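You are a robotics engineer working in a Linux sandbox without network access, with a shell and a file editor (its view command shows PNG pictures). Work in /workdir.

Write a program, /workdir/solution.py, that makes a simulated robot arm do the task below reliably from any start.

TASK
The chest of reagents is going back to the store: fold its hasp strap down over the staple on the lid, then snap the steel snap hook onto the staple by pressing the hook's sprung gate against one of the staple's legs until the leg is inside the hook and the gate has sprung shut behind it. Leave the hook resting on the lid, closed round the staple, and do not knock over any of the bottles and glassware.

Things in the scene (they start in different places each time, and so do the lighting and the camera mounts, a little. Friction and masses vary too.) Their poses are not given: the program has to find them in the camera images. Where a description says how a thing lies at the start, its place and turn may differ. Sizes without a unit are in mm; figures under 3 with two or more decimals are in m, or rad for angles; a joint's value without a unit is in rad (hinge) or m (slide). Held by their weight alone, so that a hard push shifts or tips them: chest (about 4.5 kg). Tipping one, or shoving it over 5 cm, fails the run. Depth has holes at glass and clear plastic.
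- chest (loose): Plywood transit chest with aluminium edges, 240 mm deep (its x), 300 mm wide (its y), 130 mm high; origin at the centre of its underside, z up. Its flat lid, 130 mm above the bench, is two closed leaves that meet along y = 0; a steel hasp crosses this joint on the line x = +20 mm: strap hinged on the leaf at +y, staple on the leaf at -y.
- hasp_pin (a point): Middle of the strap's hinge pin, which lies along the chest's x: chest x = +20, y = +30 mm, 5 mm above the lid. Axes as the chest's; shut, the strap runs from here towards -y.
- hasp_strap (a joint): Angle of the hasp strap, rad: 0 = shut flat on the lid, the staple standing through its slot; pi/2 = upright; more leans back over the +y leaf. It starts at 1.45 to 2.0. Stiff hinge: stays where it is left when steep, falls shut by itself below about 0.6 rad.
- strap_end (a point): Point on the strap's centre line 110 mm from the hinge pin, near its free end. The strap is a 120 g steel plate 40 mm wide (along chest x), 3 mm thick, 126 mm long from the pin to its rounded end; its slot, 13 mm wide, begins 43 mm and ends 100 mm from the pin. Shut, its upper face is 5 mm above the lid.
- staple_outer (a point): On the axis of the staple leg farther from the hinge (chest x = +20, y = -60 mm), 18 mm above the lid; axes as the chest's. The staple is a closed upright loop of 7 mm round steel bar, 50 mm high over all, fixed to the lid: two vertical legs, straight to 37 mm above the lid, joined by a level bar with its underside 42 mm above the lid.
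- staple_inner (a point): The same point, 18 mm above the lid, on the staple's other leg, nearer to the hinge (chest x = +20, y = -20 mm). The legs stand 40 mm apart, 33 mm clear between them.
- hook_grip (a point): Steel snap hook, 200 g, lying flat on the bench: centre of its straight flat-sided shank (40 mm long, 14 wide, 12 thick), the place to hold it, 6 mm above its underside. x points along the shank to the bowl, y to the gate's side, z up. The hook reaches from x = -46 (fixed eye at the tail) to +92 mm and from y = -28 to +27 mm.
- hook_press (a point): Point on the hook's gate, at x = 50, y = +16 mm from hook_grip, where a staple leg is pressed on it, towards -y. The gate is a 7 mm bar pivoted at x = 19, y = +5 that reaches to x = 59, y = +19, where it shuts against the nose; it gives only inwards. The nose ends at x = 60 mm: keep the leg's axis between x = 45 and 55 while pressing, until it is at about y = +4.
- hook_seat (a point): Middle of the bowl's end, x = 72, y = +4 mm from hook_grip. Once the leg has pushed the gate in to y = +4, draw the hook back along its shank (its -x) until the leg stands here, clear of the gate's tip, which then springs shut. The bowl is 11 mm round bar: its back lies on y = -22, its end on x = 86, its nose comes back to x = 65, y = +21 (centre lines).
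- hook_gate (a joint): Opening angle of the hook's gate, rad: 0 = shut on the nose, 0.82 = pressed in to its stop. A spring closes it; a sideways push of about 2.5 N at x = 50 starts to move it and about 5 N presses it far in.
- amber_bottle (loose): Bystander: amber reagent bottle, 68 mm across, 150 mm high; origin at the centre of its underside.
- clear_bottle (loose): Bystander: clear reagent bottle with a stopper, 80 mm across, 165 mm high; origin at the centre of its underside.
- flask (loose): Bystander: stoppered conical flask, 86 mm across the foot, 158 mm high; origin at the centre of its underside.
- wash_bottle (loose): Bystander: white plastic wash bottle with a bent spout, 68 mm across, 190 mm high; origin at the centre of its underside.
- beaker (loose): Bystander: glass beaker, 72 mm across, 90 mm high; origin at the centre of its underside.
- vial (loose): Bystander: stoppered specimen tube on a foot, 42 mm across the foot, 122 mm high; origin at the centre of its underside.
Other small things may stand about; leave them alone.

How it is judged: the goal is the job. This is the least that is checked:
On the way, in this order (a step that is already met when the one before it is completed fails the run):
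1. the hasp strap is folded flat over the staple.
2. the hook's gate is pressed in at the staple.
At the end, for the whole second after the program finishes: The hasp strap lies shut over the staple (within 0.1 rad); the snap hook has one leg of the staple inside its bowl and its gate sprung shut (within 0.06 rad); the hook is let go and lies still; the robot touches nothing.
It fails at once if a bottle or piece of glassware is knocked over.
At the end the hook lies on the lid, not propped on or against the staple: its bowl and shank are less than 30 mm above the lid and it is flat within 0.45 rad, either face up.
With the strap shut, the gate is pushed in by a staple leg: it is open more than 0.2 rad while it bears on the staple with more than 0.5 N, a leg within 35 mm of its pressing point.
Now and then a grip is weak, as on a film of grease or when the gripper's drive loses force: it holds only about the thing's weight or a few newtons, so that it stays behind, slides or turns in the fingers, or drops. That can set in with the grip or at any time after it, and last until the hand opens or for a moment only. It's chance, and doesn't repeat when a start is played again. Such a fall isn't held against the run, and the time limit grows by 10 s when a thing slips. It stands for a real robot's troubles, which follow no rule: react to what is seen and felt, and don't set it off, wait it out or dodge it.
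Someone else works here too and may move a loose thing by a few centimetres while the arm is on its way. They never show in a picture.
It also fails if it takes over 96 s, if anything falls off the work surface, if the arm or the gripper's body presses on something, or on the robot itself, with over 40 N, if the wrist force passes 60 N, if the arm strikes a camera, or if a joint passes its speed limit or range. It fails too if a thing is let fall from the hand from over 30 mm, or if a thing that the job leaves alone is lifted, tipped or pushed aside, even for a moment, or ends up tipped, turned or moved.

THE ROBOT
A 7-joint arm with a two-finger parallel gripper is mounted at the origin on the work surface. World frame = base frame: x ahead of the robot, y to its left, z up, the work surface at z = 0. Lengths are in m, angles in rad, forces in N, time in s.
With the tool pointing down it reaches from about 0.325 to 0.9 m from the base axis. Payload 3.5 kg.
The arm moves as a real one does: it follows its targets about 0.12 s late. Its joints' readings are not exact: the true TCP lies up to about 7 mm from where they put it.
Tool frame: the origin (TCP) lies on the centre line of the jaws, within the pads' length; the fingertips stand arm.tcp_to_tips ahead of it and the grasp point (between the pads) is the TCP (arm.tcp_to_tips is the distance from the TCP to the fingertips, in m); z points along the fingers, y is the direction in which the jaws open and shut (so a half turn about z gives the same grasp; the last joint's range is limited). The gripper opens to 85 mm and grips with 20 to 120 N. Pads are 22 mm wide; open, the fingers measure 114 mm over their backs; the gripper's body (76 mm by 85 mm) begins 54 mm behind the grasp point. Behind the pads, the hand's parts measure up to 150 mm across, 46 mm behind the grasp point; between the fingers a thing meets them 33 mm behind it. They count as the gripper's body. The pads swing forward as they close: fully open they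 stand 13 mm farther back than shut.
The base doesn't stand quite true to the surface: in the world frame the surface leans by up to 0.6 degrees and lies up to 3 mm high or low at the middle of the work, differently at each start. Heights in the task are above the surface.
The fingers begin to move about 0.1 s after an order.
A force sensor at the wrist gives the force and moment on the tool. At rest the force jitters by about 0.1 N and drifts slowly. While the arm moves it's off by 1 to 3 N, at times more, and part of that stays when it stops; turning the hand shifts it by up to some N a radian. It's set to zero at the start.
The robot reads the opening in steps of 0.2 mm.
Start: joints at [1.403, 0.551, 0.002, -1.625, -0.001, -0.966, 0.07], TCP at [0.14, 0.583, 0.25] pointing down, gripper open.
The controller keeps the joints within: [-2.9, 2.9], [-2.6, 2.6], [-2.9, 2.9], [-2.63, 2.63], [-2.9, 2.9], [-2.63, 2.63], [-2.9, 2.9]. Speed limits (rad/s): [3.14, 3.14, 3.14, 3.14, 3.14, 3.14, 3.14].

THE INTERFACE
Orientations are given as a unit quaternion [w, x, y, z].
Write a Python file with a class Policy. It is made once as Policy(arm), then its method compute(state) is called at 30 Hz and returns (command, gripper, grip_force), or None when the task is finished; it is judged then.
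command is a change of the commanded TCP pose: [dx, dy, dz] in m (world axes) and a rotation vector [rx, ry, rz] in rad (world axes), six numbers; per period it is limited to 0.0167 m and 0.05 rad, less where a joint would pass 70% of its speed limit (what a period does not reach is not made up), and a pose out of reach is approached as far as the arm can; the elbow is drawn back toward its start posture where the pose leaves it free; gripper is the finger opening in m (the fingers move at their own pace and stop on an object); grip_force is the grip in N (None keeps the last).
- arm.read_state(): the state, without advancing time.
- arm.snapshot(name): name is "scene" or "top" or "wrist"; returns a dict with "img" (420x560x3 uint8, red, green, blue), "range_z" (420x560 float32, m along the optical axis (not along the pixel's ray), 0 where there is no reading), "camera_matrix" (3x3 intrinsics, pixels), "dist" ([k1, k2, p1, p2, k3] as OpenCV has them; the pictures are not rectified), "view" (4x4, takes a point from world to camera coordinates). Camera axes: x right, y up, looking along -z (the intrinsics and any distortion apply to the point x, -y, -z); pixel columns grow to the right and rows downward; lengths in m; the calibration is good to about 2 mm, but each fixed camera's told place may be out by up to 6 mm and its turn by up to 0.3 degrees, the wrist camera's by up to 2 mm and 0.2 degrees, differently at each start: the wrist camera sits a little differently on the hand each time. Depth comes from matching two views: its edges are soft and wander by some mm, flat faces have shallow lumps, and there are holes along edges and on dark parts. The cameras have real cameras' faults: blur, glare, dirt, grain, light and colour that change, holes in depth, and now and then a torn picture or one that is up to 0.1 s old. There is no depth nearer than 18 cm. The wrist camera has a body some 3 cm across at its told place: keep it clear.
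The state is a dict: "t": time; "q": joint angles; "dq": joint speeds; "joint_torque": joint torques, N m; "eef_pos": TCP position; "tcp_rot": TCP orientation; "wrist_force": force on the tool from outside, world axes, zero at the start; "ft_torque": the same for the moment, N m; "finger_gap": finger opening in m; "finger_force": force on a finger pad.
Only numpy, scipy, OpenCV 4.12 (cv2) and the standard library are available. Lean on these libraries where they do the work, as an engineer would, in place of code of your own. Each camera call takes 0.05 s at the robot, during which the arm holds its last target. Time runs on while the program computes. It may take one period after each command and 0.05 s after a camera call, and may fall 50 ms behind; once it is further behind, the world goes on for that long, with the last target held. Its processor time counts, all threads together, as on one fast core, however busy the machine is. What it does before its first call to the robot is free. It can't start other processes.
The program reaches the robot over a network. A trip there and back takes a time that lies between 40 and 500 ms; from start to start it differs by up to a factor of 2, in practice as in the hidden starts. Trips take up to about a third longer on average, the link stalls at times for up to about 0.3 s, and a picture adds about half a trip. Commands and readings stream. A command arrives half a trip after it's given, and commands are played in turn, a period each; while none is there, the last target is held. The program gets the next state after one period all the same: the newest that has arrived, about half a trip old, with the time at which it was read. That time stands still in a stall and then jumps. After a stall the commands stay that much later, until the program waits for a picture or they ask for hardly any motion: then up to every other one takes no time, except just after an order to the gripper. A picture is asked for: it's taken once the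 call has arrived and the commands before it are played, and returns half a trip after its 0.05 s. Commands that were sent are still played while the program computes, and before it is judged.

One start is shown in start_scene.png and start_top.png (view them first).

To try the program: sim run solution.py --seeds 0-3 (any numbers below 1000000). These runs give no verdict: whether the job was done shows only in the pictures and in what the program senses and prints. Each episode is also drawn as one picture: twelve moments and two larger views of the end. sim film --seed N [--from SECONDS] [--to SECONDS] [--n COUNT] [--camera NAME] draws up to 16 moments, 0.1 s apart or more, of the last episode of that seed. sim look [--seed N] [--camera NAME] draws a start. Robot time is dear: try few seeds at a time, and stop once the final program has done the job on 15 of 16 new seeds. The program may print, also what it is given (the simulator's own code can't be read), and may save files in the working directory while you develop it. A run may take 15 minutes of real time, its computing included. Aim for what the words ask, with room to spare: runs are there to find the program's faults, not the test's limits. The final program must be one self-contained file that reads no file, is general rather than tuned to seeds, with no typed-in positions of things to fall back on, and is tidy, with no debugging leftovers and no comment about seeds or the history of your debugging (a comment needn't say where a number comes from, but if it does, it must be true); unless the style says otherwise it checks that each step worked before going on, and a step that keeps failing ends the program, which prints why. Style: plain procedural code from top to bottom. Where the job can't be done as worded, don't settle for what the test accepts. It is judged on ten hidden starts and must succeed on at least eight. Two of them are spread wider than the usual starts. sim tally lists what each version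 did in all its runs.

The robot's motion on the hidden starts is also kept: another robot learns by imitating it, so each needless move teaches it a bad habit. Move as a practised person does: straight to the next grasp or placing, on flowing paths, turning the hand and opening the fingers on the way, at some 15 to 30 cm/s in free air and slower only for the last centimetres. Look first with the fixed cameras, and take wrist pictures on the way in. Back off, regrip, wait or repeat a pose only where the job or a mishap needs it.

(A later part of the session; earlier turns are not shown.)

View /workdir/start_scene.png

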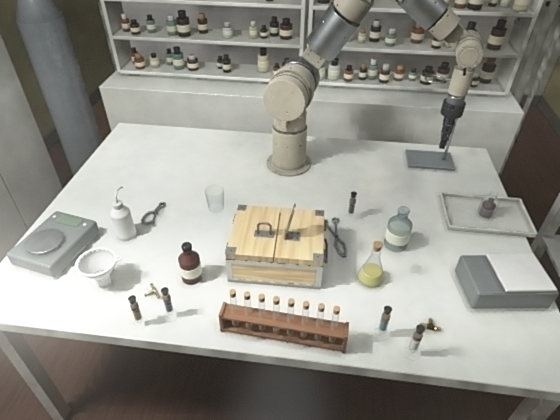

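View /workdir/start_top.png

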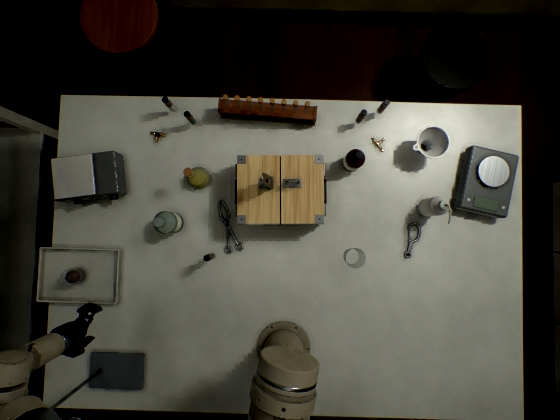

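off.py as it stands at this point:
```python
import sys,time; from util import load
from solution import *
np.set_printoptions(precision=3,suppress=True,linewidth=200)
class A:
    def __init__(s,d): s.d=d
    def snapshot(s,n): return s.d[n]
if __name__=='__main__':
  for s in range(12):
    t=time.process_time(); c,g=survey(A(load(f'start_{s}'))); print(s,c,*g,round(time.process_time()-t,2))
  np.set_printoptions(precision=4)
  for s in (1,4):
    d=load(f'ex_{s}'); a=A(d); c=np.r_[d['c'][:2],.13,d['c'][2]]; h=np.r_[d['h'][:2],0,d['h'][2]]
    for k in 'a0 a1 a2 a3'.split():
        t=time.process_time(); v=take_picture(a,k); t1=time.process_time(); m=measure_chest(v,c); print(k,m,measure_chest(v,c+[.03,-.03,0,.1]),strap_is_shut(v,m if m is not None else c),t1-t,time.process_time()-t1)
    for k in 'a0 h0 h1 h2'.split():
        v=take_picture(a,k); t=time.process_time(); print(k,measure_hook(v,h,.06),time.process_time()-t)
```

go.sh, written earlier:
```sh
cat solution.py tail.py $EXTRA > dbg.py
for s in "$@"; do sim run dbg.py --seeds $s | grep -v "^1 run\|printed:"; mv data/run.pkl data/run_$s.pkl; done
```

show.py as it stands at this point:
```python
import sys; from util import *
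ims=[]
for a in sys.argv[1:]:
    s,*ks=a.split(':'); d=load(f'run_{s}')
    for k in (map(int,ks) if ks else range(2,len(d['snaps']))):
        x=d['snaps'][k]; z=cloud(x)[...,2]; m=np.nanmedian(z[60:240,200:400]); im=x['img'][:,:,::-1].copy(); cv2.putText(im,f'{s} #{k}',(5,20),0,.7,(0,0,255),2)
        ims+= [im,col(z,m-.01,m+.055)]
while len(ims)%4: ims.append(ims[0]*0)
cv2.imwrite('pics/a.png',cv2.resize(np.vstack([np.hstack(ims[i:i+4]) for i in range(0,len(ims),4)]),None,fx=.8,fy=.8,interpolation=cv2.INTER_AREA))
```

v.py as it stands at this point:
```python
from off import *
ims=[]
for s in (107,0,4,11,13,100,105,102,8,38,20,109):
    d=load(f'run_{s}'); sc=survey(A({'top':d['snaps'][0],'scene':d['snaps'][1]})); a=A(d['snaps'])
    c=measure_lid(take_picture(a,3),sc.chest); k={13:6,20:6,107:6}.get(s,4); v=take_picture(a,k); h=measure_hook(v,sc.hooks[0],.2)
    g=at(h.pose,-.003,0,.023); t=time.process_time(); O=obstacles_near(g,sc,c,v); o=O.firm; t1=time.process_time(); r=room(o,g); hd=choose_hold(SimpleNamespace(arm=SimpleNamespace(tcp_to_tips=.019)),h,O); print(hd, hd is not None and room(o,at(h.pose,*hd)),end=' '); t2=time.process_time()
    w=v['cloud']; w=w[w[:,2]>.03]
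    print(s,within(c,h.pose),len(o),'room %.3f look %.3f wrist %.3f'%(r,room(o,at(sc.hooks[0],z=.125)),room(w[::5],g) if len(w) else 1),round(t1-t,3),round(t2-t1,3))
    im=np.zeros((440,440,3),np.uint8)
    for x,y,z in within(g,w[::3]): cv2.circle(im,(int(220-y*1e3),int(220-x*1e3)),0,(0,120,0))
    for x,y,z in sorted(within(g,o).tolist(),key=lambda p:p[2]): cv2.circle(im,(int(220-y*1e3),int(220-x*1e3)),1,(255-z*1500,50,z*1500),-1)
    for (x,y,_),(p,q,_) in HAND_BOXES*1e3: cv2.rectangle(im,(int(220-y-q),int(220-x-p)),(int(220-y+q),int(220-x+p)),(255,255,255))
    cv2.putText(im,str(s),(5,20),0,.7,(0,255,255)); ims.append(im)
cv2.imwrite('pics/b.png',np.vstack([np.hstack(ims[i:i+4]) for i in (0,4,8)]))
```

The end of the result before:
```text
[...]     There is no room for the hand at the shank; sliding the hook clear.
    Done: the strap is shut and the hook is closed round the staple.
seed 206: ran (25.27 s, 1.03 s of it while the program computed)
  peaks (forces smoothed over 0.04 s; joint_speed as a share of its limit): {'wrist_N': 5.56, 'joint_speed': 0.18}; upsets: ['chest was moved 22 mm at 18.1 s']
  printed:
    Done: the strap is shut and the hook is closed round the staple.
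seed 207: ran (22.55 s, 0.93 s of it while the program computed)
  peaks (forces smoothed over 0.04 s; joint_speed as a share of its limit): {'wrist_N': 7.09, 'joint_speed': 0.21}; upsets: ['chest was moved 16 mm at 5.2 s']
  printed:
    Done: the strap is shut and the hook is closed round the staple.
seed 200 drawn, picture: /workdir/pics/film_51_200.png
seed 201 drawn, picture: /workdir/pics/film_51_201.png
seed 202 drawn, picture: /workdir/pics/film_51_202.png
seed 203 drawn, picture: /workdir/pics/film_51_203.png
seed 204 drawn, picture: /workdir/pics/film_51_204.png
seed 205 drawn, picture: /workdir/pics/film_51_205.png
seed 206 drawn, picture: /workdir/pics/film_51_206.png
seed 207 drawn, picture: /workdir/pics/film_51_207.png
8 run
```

```bash
cd /workdir; cat > ends.py <<'E'
import sys,cv2,glob,numpy as np
ims=[]
for f in sys.argv[1:]:
    im=cv2.resize(cv2.imread(f)[675:],None,fx=.75,fy=.75,interpolation=cv2.INTER_AREA); cv2.putText(im,f[-7:-4],(5,40),0,.9,(0,0,255),2); ims.append(im)
cv2.imwrite('pics/a.png',np.vstack([np.hstack(ims[i:i+2]) for i in range(0,len(ims),2)]))
E
python3 ends.py pics/film_51_20?.png; bash go.sh 201 205 | grep -v "measure_chest\|track\|held"; sed -i 's/for s in (107,0.*/for s in (201,205,13):/; s/np.vstack(\[np.hstack(ims\[i:i+4\]) for i in (0,4,8)\])/cv2.resize(np.hstack(ims),None,fx=1.4,fy=1.4)/' v.py; python3 v.py; python3 - <<'E'
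from off import *
a=A(load('run_13')['snaps']); c0=spot_chest(take_fixed_picture(a,0)); c2=measure_lid(take_picture(a,2),c0); v=take_picture(a,3); c3=measure_lid(v,c2); print(c2,c3,measure_lid(v,c3),measure_lid(take_picture(a,5),c2))
E
```

View /workdir/pics/a.png

View /workdir/pics/b.png

```text
seed 201: ran (31.91 s, 1.48 s of it while the program computed)
  peaks (forces smoothed over 0.04 s; joint_speed as a share of its limit): {'wrist_N': 4.84, 'joint_speed': 0.36}
    9.7 #4 measure_hook namespace(pose=array([ 0.5165, -0.3125, -0.0078,  0.0423,  0.    ,  0.    ]), face=1, gate=np.float64(0.0)) | [ 0.5165 -0.3125  0.0423] 0.96 61ms
    9.7 #4 choose_hold None | 11ms
    There is no room for the hand at the shank; sliding the hook clear.
    19.6 #5 measure_hook namespace(pose=array([ 0.4706, -0.3436, -0.0085,  0.1019,  0.    ,  0.    ]), face=1, gate=np.float64(0.0)) | [ 0.4706 -0.3436  0.1019] 0.96 62ms
    19.6 #5 choose_hold [-0.001 -0.     0.023  0.     0.     0.   ] | 12ms
    30.1 #8 measure_hook namespace(pose=array([ 0.5131, -0.1623,  0.124 ,  0.0233,  0.    ,  0.    ]), face=1, gate=np.float64(0.0)) | [ 0.5131 -0.1623  0.0233] 0.95 67ms
    Done: the strap is shut and the hook is closed round the staple.
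seed 201 drawn, picture: /workdir/pics/film_52_201.png
seed 205: ran (31.46 s, 1.51 s of it while the program computed)
  peaks (forces smoothed over 0.04 s; joint_speed as a share of its limit): {'wrist_N': 5.48, 'joint_speed': 0.34}; upsets: ['chest was moved 21 mm at 7.3 s']
    9.7 #4 measure_hook namespace(pose=array([ 0.5067, -0.3381, -0.003 , -0.4443,  0.    ,  0.    ]), face=1, gate=np.float64(0.0)) | [ 0.5067 -0.3381 -0.4443] 0.97 62ms
    9.7 #4 choose_hold None | 15ms
    There is no room for the hand at the shank; sliding the hook clear.
    19.3 #5 measure_hook namespace(pose=array([ 0.4801, -0.3831, -0.0023, -0.4206,  0.    ,  0.    ]), face=1, gate=np.float64(0.0)) | [ 0.4801 -0.3831 -0.4206] 0.96 58ms
    19.3 #5 choose_hold [-0.001  -0.0017  0.0246  0.      0.      0.1   ] | 11ms
    29.6 #8 measure_hook namespace(pose=array([ 0.4806, -0.202 ,  0.1287, -0.2727,  0.    ,  0.    ]), face=1, gate=np.float64(0.0)) | [ 0.4806 -0.202  -0.2727] 0.95 63ms
    Done: the strap is shut and the hook is closed round the staple.
seed 205 drawn, picture: /workdir/pics/film_53_205.png
None False 201 [-0.055 -0.214 -0.132] 6685 room -0.013 look 0.020 wrist -0.011 0.018 0.013
None False 205 [ 0.008 -0.188 -0.131] 7075 room -0.015 look -0.008 wrist -0.022 0.018 0.013
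[-0.001 -0.     0.023  0.     0.     0.   ] 0.02 13 [-0.072  0.276 -0.129] 7122 room 0.020 look 0.020 wrist -0.012 0.019 0.013
[ 0.575  0.056  0.127 -0.156  0.     0.   ] [ 0.559  0.029  0.128 -0.161  0.     0.   ] [ 0.559  0.029  0.128 -0.161  0.     0.   ] [ 0.558  0.03   0.127 -0.152  0.     0.   ]
```

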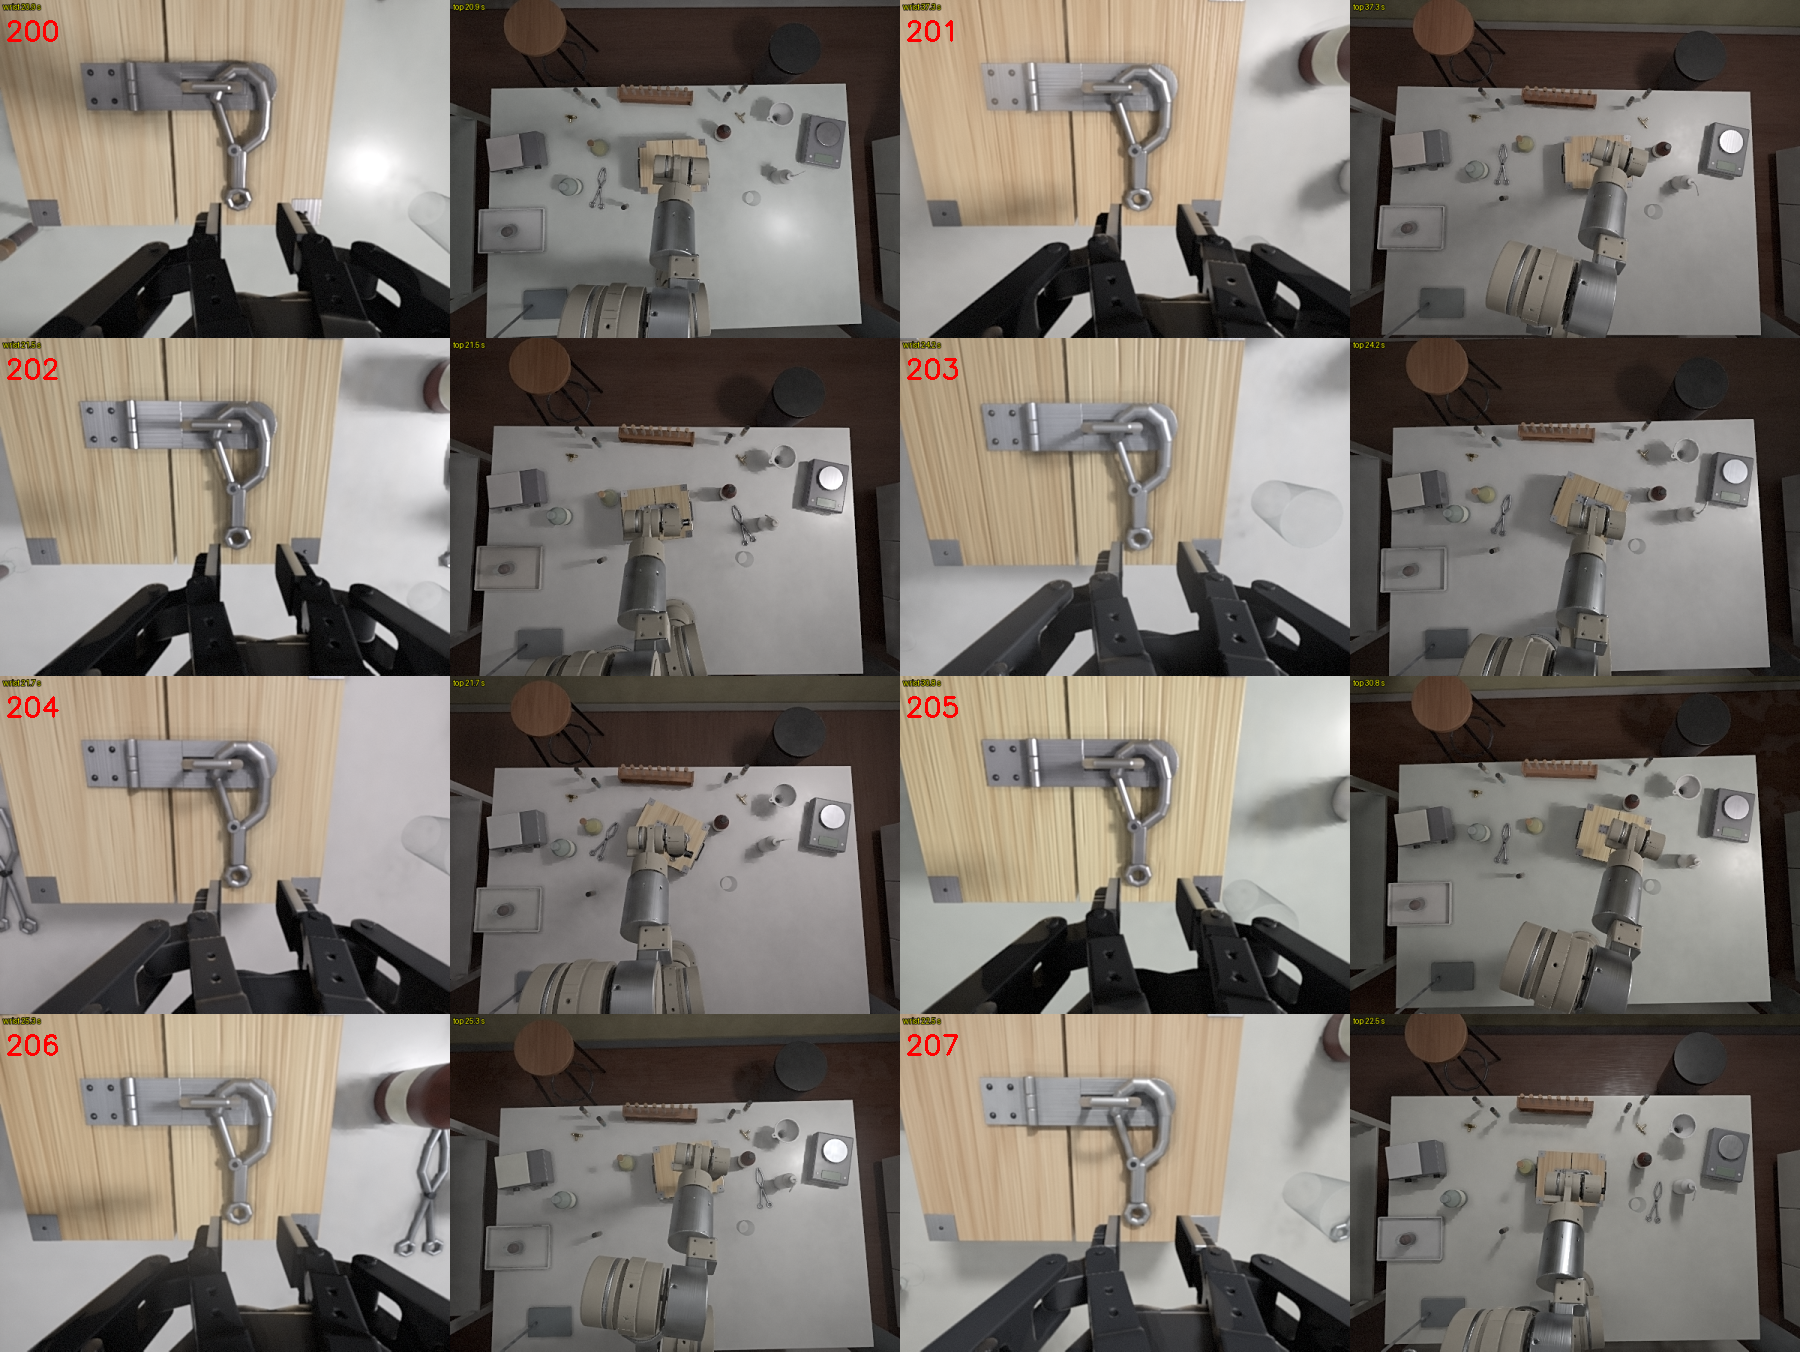

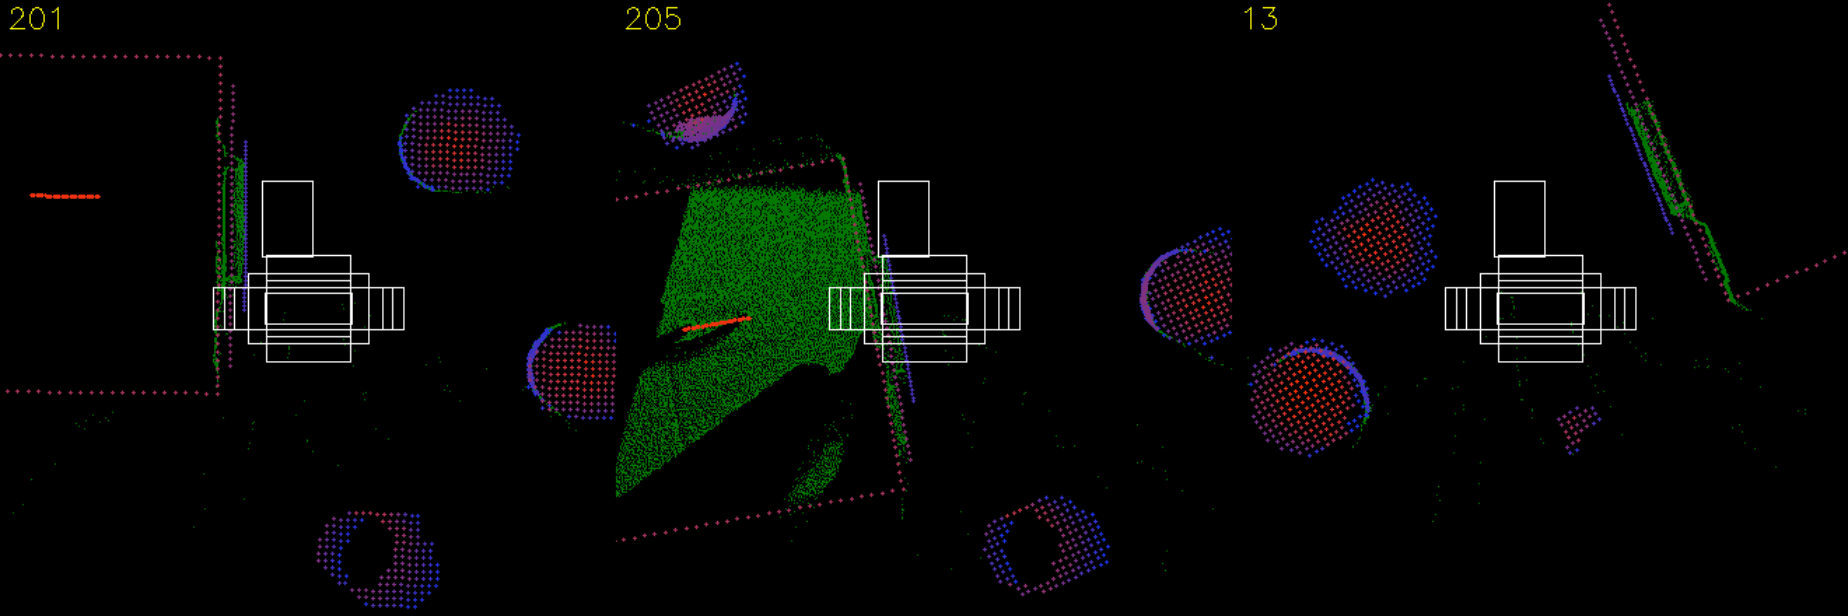

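```bash
cd /workdir; cat > v3.py <<'E'
from off import *
import io,contextlib,collections
rng=np.random.default_rng(0); c=make_pose(.55,0,.13); O=SimpleNamespace(firm=chest_points(c),doubtful=np.zeros((0,3))); n=collections.Counter()
pts=np.array(BOWL+[(-32,8),(-32,-8),(-40,0)])/1000
while sum(n.values())<300:
    h=SimpleNamespace(pose=make_pose(.55+rng.uniform(-.2,.15),rng.choice([-1,1])*rng.uniform(.16,.25),0,rng.uniform(-.9,.9)),face=1)
    q=abs(pts@turn(h.pose[3]).T+h.pose[:2]-c[:2])-LID_HALF; d=np.linalg.norm(q.clip(0),axis=1).min()-.0055
    if d<.004: continue
    r=SimpleNamespace(arm=SimpleNamespace(tcp_to_tips=.019),pose=at(h.pose,z=.2),rotation=Rotation.identity(),force=20,applied_force=20)
    hd=choose_hold(r,h,O)
    if hd is not None: n['roll' if hd[5] else 'pitch' if hd[4] else 'up']+=1; continue
    try:
        with contextlib.redirect_stdout(io.StringIO()): next(slide_clear(r,h,c,O))
        n['slide']+=1
    except JobFailed: n['fail']+=1; print(within(c,h.pose)[:2],round(h.pose[3],2),round(d,3))
print(n)
E
python3 v3.py
```

```text
[ 0.096 -0.172] 0.45 0.011
[0.007 0.179] 0.2 0.009
[ 0.032 -0.179] -0.19 0.01
Counter({'up': 108, 'pitch': 78, 'slide': 74, 'roll': 37, 'fail': 3})
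```

```bash
cd /workdir; echo "LEANS=[(0.0,0.18)]" > extra.py; EXTRA=extra.py bash go.sh 101 | grep -v "measure_chest"; echo "LEANS=[(0.45,0.0)]" > extra.py; EXTRA=extra.py bash go.sh 109 | grep -v "measure_chest"; sim run solution.py --seeds 208-215 | grep -v drawn; python3 ends.py $(ls pics/film_*_20[89].png pics/film_*_21[0-5].png); sim tally | tail -8
```

View /workdir/pics/a.png

```text
seed 101: ran (23.07 s, 1.37 s of it while the program computed)
  peaks (forces smoothed over 0.04 s; joint_speed as a share of its limit): {'wrist_N': 8.58, 'joint_speed': 0.23}
    10.2 #4 measure_hook namespace(pose=array([ 0.5338,  0.2676, -0.0048, -0.1465,  0.    ,  0.    ]), face=1, gate=np.float64(0.0)) | [ 0.5338  0.2676 -0.1465] 0.95 60ms
    10.2 #4 choose_hold [-0.001  -0.0033  0.0259  0.      0.      0.18  ] | 0ms
    15.7 #5 measure_held_hook [ 0.5406 -0.1482  0.2323  0.1456  0.0005 -0.0004] | [ 0.0011 -0.0005 -0.0599] 0.97 31ms
    17.2 #6 track_chest [ 0.5548 -0.0466  0.1271  0.1438  0.      0.    ] | 47ms
    21.3 #7 measure_hook namespace(pose=array([ 0.5109, -0.117 ,  0.1275,  0.1226,  0.    ,  0.    ]), face=1, gate=np.float64(0.0)) | [ 0.5109 -0.117   0.1226] 0.95 65ms
    Done: the strap is shut and the hook is closed round the staple.
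seed 101 drawn, picture: /workdir/pics/film_54_101.png
seed 109: ran (24.04 s, 1.27 s of it while the program computed)
  peaks (forces smoothed over 0.04 s; joint_speed as a share of its limit): {'wrist_N': 4.43, 'joint_speed': 0.38}
    10.2 #4 measure_hook namespace(pose=array([ 0.4053, -0.3131,  0.003 ,  0.0031,  0.    ,  0.    ]), face=1, gate=np.float64(0.0)) | [ 0.4053 -0.3131  0.0031] 0.95 59ms
    10.2 #4 choose_hold [ 0.0073 -0.      0.0252  0.      0.45    0.    ] | 0ms
    15.8 #5 measure_held_hook [ 0.5024  0.0328  0.2719 -0.0888  0.0025  0.001 ] | [ 0.0004 -0.0014 -0.0149] 0.95 23ms
    17.6 #6 track_chest [ 0.5421  0.1305  0.1288 -0.0904  0.      0.    ] | 52ms
    22.2 #7 measure_hook namespace(pose=array([ 0.4814,  0.0722,  0.1306, -0.0704,  0.    ,  0.    ]), face=1, gate=np.float64(0.0)) | [ 0.4814  0.0722 -0.0704] 0.95 55ms
    Done: the strap is shut and the hook is closed round the staple.
seed 109 drawn, picture: /workdir/pics/film_55_109.png
seed 208: ran (24.67 s, 0.98 s of it while the program computed)
  peaks (forces smoothed over 0.04 s; joint_speed as a share of its limit): {'wrist_N': 4.98, 'joint_speed': 0.19}
  printed:
    Done: the strap is shut and the hook is closed round the staple.
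seed 209: ran (22.52 s, 0.94 s of it while the program computed)
  peaks (forces smoothed over 0.04 s; joint_speed as a share of its limit): {'wrist_N': 5.32, 'joint_speed': 0.19}
  printed:
    Done: the strap is shut and the hook is closed round the staple.
seed 210: ran (23.08 s, 0.93 s of it while the program computed)
  peaks (forces smoothed over 0.04 s; joint_speed as a share of its limit): {'wrist_N': 5.94, 'joint_speed': 0.2}; upsets: ['chest was moved 23 mm at 6.7 s']
  printed:
    Done: the strap is shut and the hook is closed round the staple.
seed 211: ran (22.64 s, 1.01 s of it while the program computed)
  peaks (forces smoothed over 0.04 s; joint_speed as a share of its limit): {'wrist_N': 6.1, 'joint_speed': 0.17}; upsets: ['chest was moved 22 mm at 7.1 s']
  printed:
    Done: the strap is shut and the hook is closed round the staple.
seed 212: ran (23.59 s, 0.87 s of it while the program computed)
  peaks (forces smoothed over 0.04 s; joint_speed as a share of its limit): {'wrist_N': 6.92, 'joint_speed': 0.2}
  printed:
    Done: the strap is shut and the hook is closed round the staple.
seed 213: ran (21.12 s, 0.98 s of it while the program computed)
  peaks (forces smoothed over 0.04 s; joint_speed as a share of its limit): {'wrist_N': 6.41, 'joint_speed': 0.18}
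  printed:
    Done: the strap is shut and the hook is closed round the staple.
seed 214: ran (24.17 s, 1.01 s of it while the program computed)
  peaks (forces smoothed over 0.04 s; joint_speed as a share of its limit): {'wrist_N': 7.65, 'joint_speed': 0.25}; upsets: ['chest was moved 24 mm at 5.9 s']
  printed:
    Done: the strap is shut and the hook is closed round the staple.
seed 215: ran (21.85 s, 1.0 s of it while the program computed)
  peaks (forces smoothed over 0.04 s; joint_speed as a share of its limit): {'wrist_N': 5.9, 'joint_speed': 0.17}; upsets: ['chest was moved 25 mm at 5.1 s']
  printed:
    Done: the strap is shut and the hook is closed round the staple.
8 run
version 15, dbg.py: 1 runs, on seeds 109; peak wrist force 5 N, highest fall 2 mm, largest shift of a thing to be left alone 0 mm
version 16, dbg.py: 1 runs, on seeds 110; peak wrist force 6 N, highest fall 5 mm, largest shift of a thing to be left alone 0 mm
version 17, dbg.py: 1 runs, on seeds 111; peak wrist force 36 N, highest fall 2 mm, largest shift of a thing to be left alone 0 mm
version 18, dbg.py: 1 runs, on seeds 112; peak wrist force 8 N, highest fall 80 mm, largest shift of a thing to be left alone 0 mm
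version 19, solution.py as it stands: 16 runs, on seeds 200-215; peak wrist force 14 N, highest fall 4 mm, largest shift of a thing to be left alone 0 mm
version 20, dbg.py: 2 runs, on seeds 201,205; peak wrist force 6 N, highest fall 2 mm, largest shift of a thing to be left alone 0 mm
version 21, dbg.py: 1 runs, on seeds 101; peak wrist force 9 N, highest fall 1 mm, largest shift of a thing to be left alone 0 mm
version 22, dbg.py: 1 runs, on seeds 109; peak wrist force 4 N, highest fall 2 mm, largest shift of a thing to be left alone 0 mm
```

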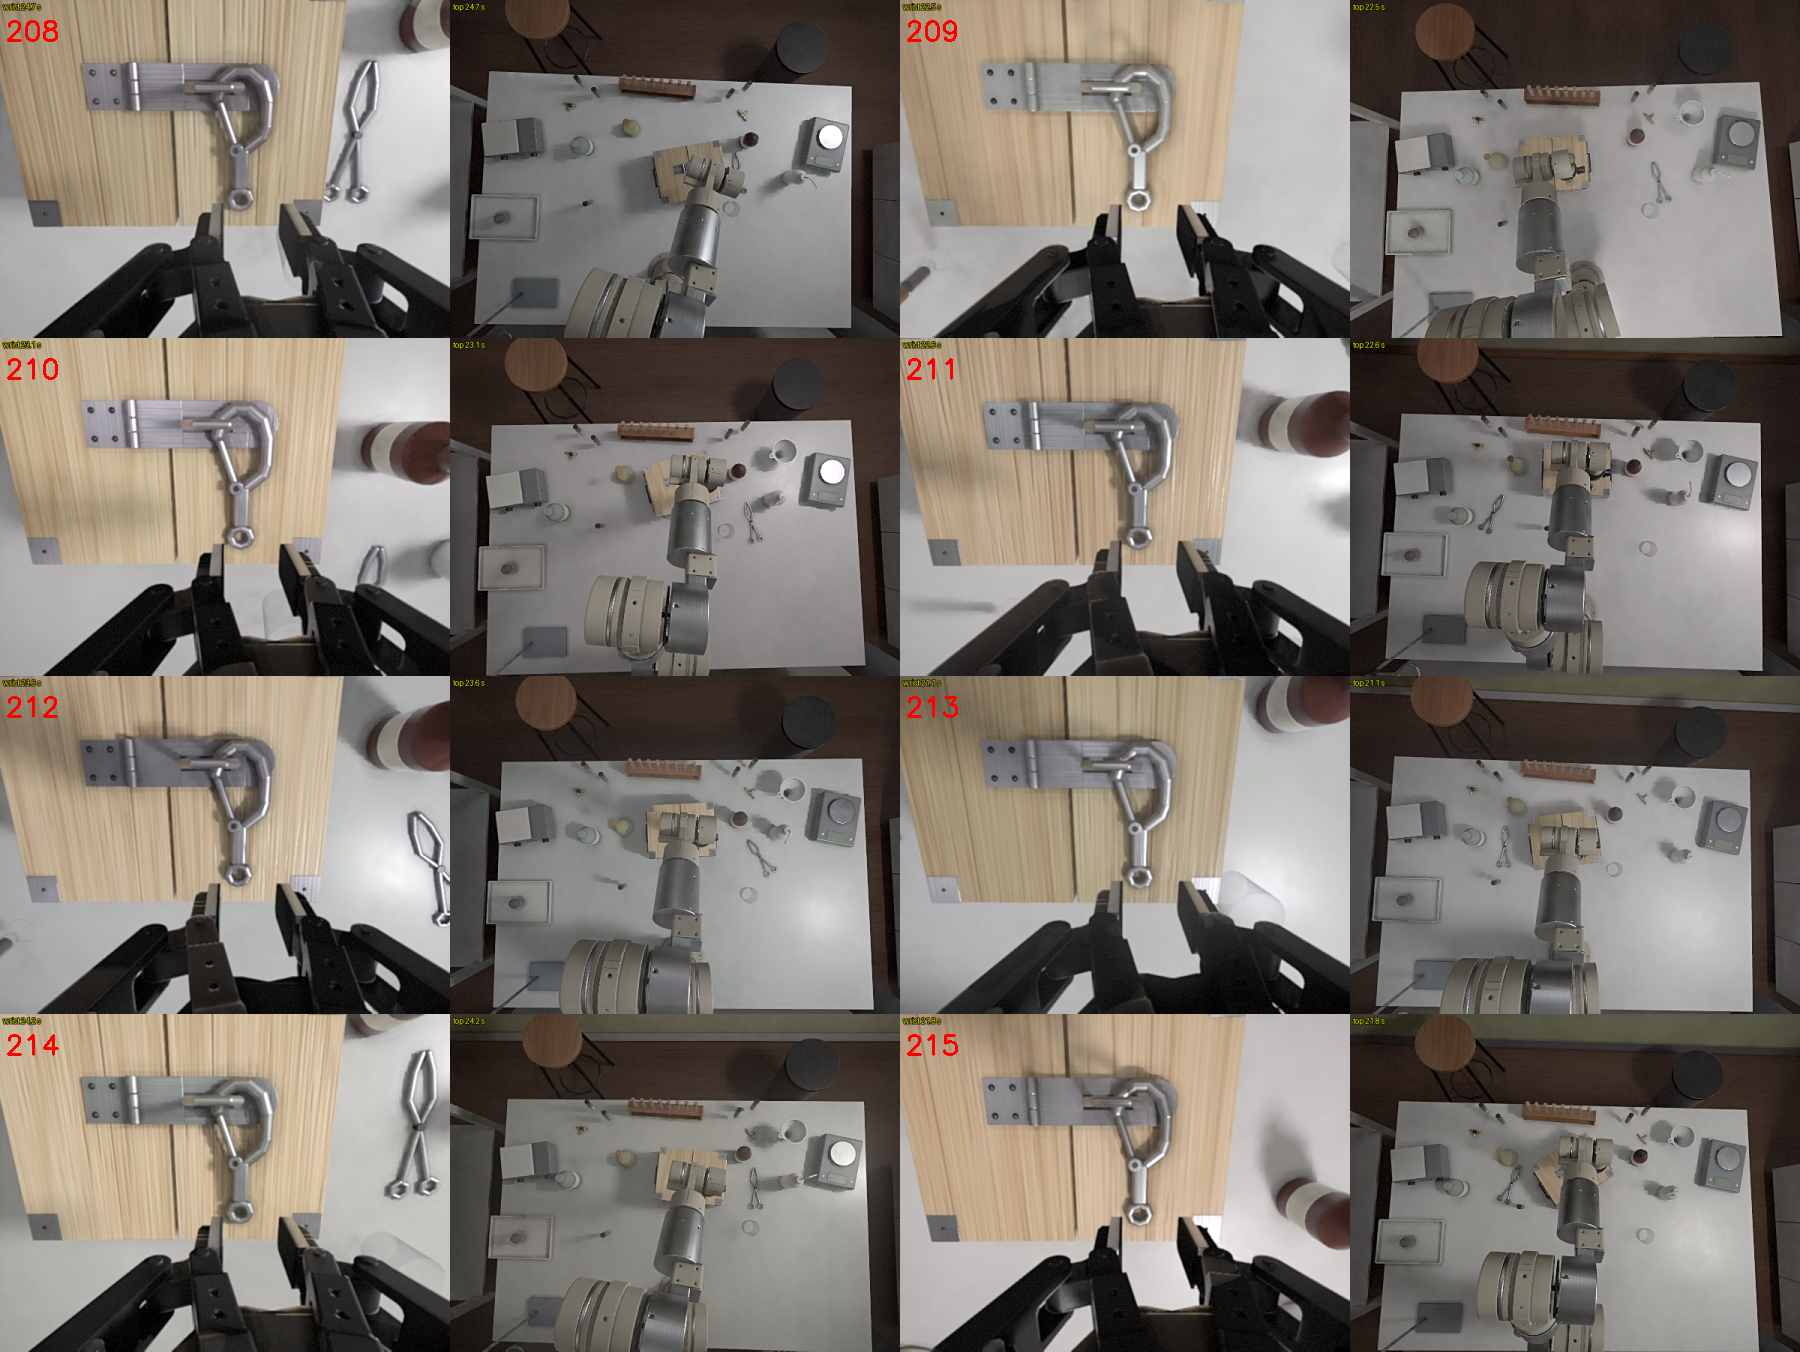

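```bash
cd /workdir; sim tally | cut -c1-200; grep -n -i "print(\|seed\|open(\|pickle\|debug" solution.py; sed -n 1,70p solution.py; mkdir -p dev; mv $(ls *.py *.sh | grep -v '^solution.py$') dev/; ls
```

```text
versions 1-10: 34 runs
version 11, dbg.py: 2 runs, on seeds 100,105; peak wrist force 8 N, highest fall 6 mm, largest shift of a thing to be left alone 0 mm
version 12, dbg.py: 1 runs, on seeds 105; peak wrist force 6 N, highest fall 1 mm, largest shift of a thing to be left alone 0 mm
version 13, dbg.py: 1 runs, on seeds 107; peak wrist force 6 N, highest fall 158 mm, largest shift of a thing to be left alone 0 mm
version 14, dbg.py: 1 runs, on seeds 108; peak wrist force 5 N, highest fall 43 mm, largest shift of a thing to be left alone 0 mm
version 15, dbg.py: 1 runs, on seeds 109; peak wrist force 5 N, highest fall 2 mm, largest shift of a thing to be left alone 0 mm
version 16, dbg.py: 1 runs, on seeds 110; peak wrist force 6 N, highest fall 5 mm, largest shift of a thing to be left alone 0 mm
version 17, dbg.py: 1 runs, on seeds 111; peak wrist force 36 N, highest fall 2 mm, largest shift of a thing to be left alone 0 mm
version 18, dbg.py: 1 runs, on seeds 112; peak wrist force 8 N, highest fall 80 mm, largest shift of a thing to be left alone 0 mm
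version 19, solution.py as it stands: 16 runs, on seeds 200-215; peak wrist force 14 N, highest fall 4 mm, largest shift of a thing to be left alone 0 mm
version 20, dbg.py: 2 runs, on seeds 201,205; peak wrist force 6 N, highest fall 2 mm, largest shift of a thing to be left alone 0 mm
version 21, dbg.py: 1 runs, on seeds 101; peak wrist force 9 N, highest fall 1 mm, largest shift of a thing to be left alone 0 mm
version 22, dbg.py: 1 runs, on seeds 109; peak wrist force 4 N, highest fall 2 mm, largest shift of a thing to be left alone 0 mm
708:    print("The fingers did not get a firm hold of the hook.")
714:    print("There is no room for the hand at the shank; sliding the hook clear.")
789:        print("The hook has shifted in the fingers.")
794:        print("The hook bumped on the way down.")
821:        print("The hook caught or slipped at the staple.")
826:        print("The gate was not felt to open.")
828:        print("The gate still bears on the leg.")
837:        print("The leg is stuck in the hook's mouth.")
841:        print("The hook slipped out of the fingers.")
872:            print("Done: the strap is shut and the hook is closed round the staple.")
889:            print(f"Stopped: {reason}.")
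"""Fold the chest's hasp strap over its staple and snap the hook onto the staple.

Poses are arrays [x, y, z, yaw, pitch, roll] in the world frame. Pitch and roll are
the hand's lean away from pointing down, and zero for everything else. The chest's
pose is that of the middle of its lid; the hook's is that of the underside of its
shank. A hook's `face` is +1 with its gate on its left, -1 turned over.
Steps that move the arm are generators that yield one command per period;
`do_job`, at the bottom, runs them in order.
"""
from types import SimpleNamespace

import cv2
import numpy as np
from scipy.ndimage import map_coordinates
from scipy.optimize import minimize
from scipy.spatial.transform import Rotation

cv2.setNumThreads(1)

# Chest, in its own frame (m).
LID_HEIGHT = 0.130
LID_HALF = np.array([0.120, 0.150])
HASP_X = 0.020
PIN_Y, PIN_Z = 0.030, 0.005
STAPLE_Y, LEG_OFFSET = -0.040, 0.020
STRAP_LENGTH, STRAP_TOP = 0.126, 0.005

# The way of a staple leg into the hook, in the hook's frame (m).
LEG_OUTSIDE = (0.050, 0.040)
LEG_AT_GATE = (0.050, 0.032)
LEG_PRESSED = (0.050, 0.003)
LEG_SEATED = (0.0735, 0.003)
PRESS_HEIGHT, REST_HEIGHT = 0.016, 0.009  # of the hook's underside over the lid
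GRIP_X = -0.001  # keeps the pads clear of both the gate's pivot and the eye

# Outlines seen from above, as (centre line, bar width) in mm.
RING = [(10 * np.cos(a), 10 * np.sin(a)) for a in np.linspace(0, 2 * np.pi, 9)]
BOWL = [(19, -3), (31, -17), (41, -22), (63, -22), (78, -17), (86, -6), (86, 5), (78, 16), (65, 21)]
GATE = [(59, 19), (19, 5)]
HOOK = [([(-15, 0), (15, 0)], 14), ([(19, 5), (19, 5)], 12), (BOWL, 11), (GATE, 7),
        (np.add(RING, (-32, 0)), 7)]
TONGS = [([(-57, s * 19), (23, 0), (59, -s * 17), (93, -s * 12), (121, -s * 2)], 7) for s in (1, -1)]
TONGS += [(np.add(RING, (-67, s * 21)), 7) for s in (1, -1)]
OUTLINE_MIDDLE = np.array([0.023, 0.0])

# Hand and motion (m, s, N).
PERIOD = 1 / 30
FAST, MEDIUM, SLOW = 0.27, 0.13, 0.035
TURN_RADIUS = 0.22  # a turn of 1 rad takes as long as this much travel
BLEND_TIME = 0.5
TRAVEL_Z = 0.245  # the fingertips pass over the tallest bottle
LOOK_HEIGHT = 0.125  # of the TCP over a surface, so that the wrist camera has depth
OPEN_GAP = 0.032
GRIP_FORCE, LIGHT_FORCE = 110.0, 20.0
FORCE_STEP = 9.0  # per period
TIP_CLEARANCE = 0.004
BUMP_FORCE = 15.0
GATE_TORQUE = 0.1  # N m about the hand's axis; a pressed gate gives more than this
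ATTEMPTS = 5

# The hand at OPEN_GAP as boxes (centre, half size) about the TCP; x towards the camera, z up.
HAND_BOXES = 0.001 * np.array([
    [(0, 0, 0), (11, 31, 20)],  # fingertips
    [(0, 0, 35), (15, 53, 12)], [(0, 0, 53), (15, 60, 8)], [(0, 0, 78), (15, 68, 17)],  # outer links
    [(0, 0, 50), (20, 30, 30)],  # inner links
    [(0, 0, 150), (38, 30, 96)], [(0, 0, 150), (25, 43, 96)],  # body
    [(64, 15, 123), (27, 18, 18)]])  # wrist camera
MIN_ROOM, AMPLE_ROOM = 0.002, 0.012
LEANS = [(0.0, 0.0)] + [(side * pitch, side * roll) for side in (-1, 1)
                        for pitch, roll in ((0.15, 0), (0.3, 0), (0.45, 0), (0, 0.1), (0, 0.18))]
data
dev
pics
solution.py
start_scene.png
start_top.png
```

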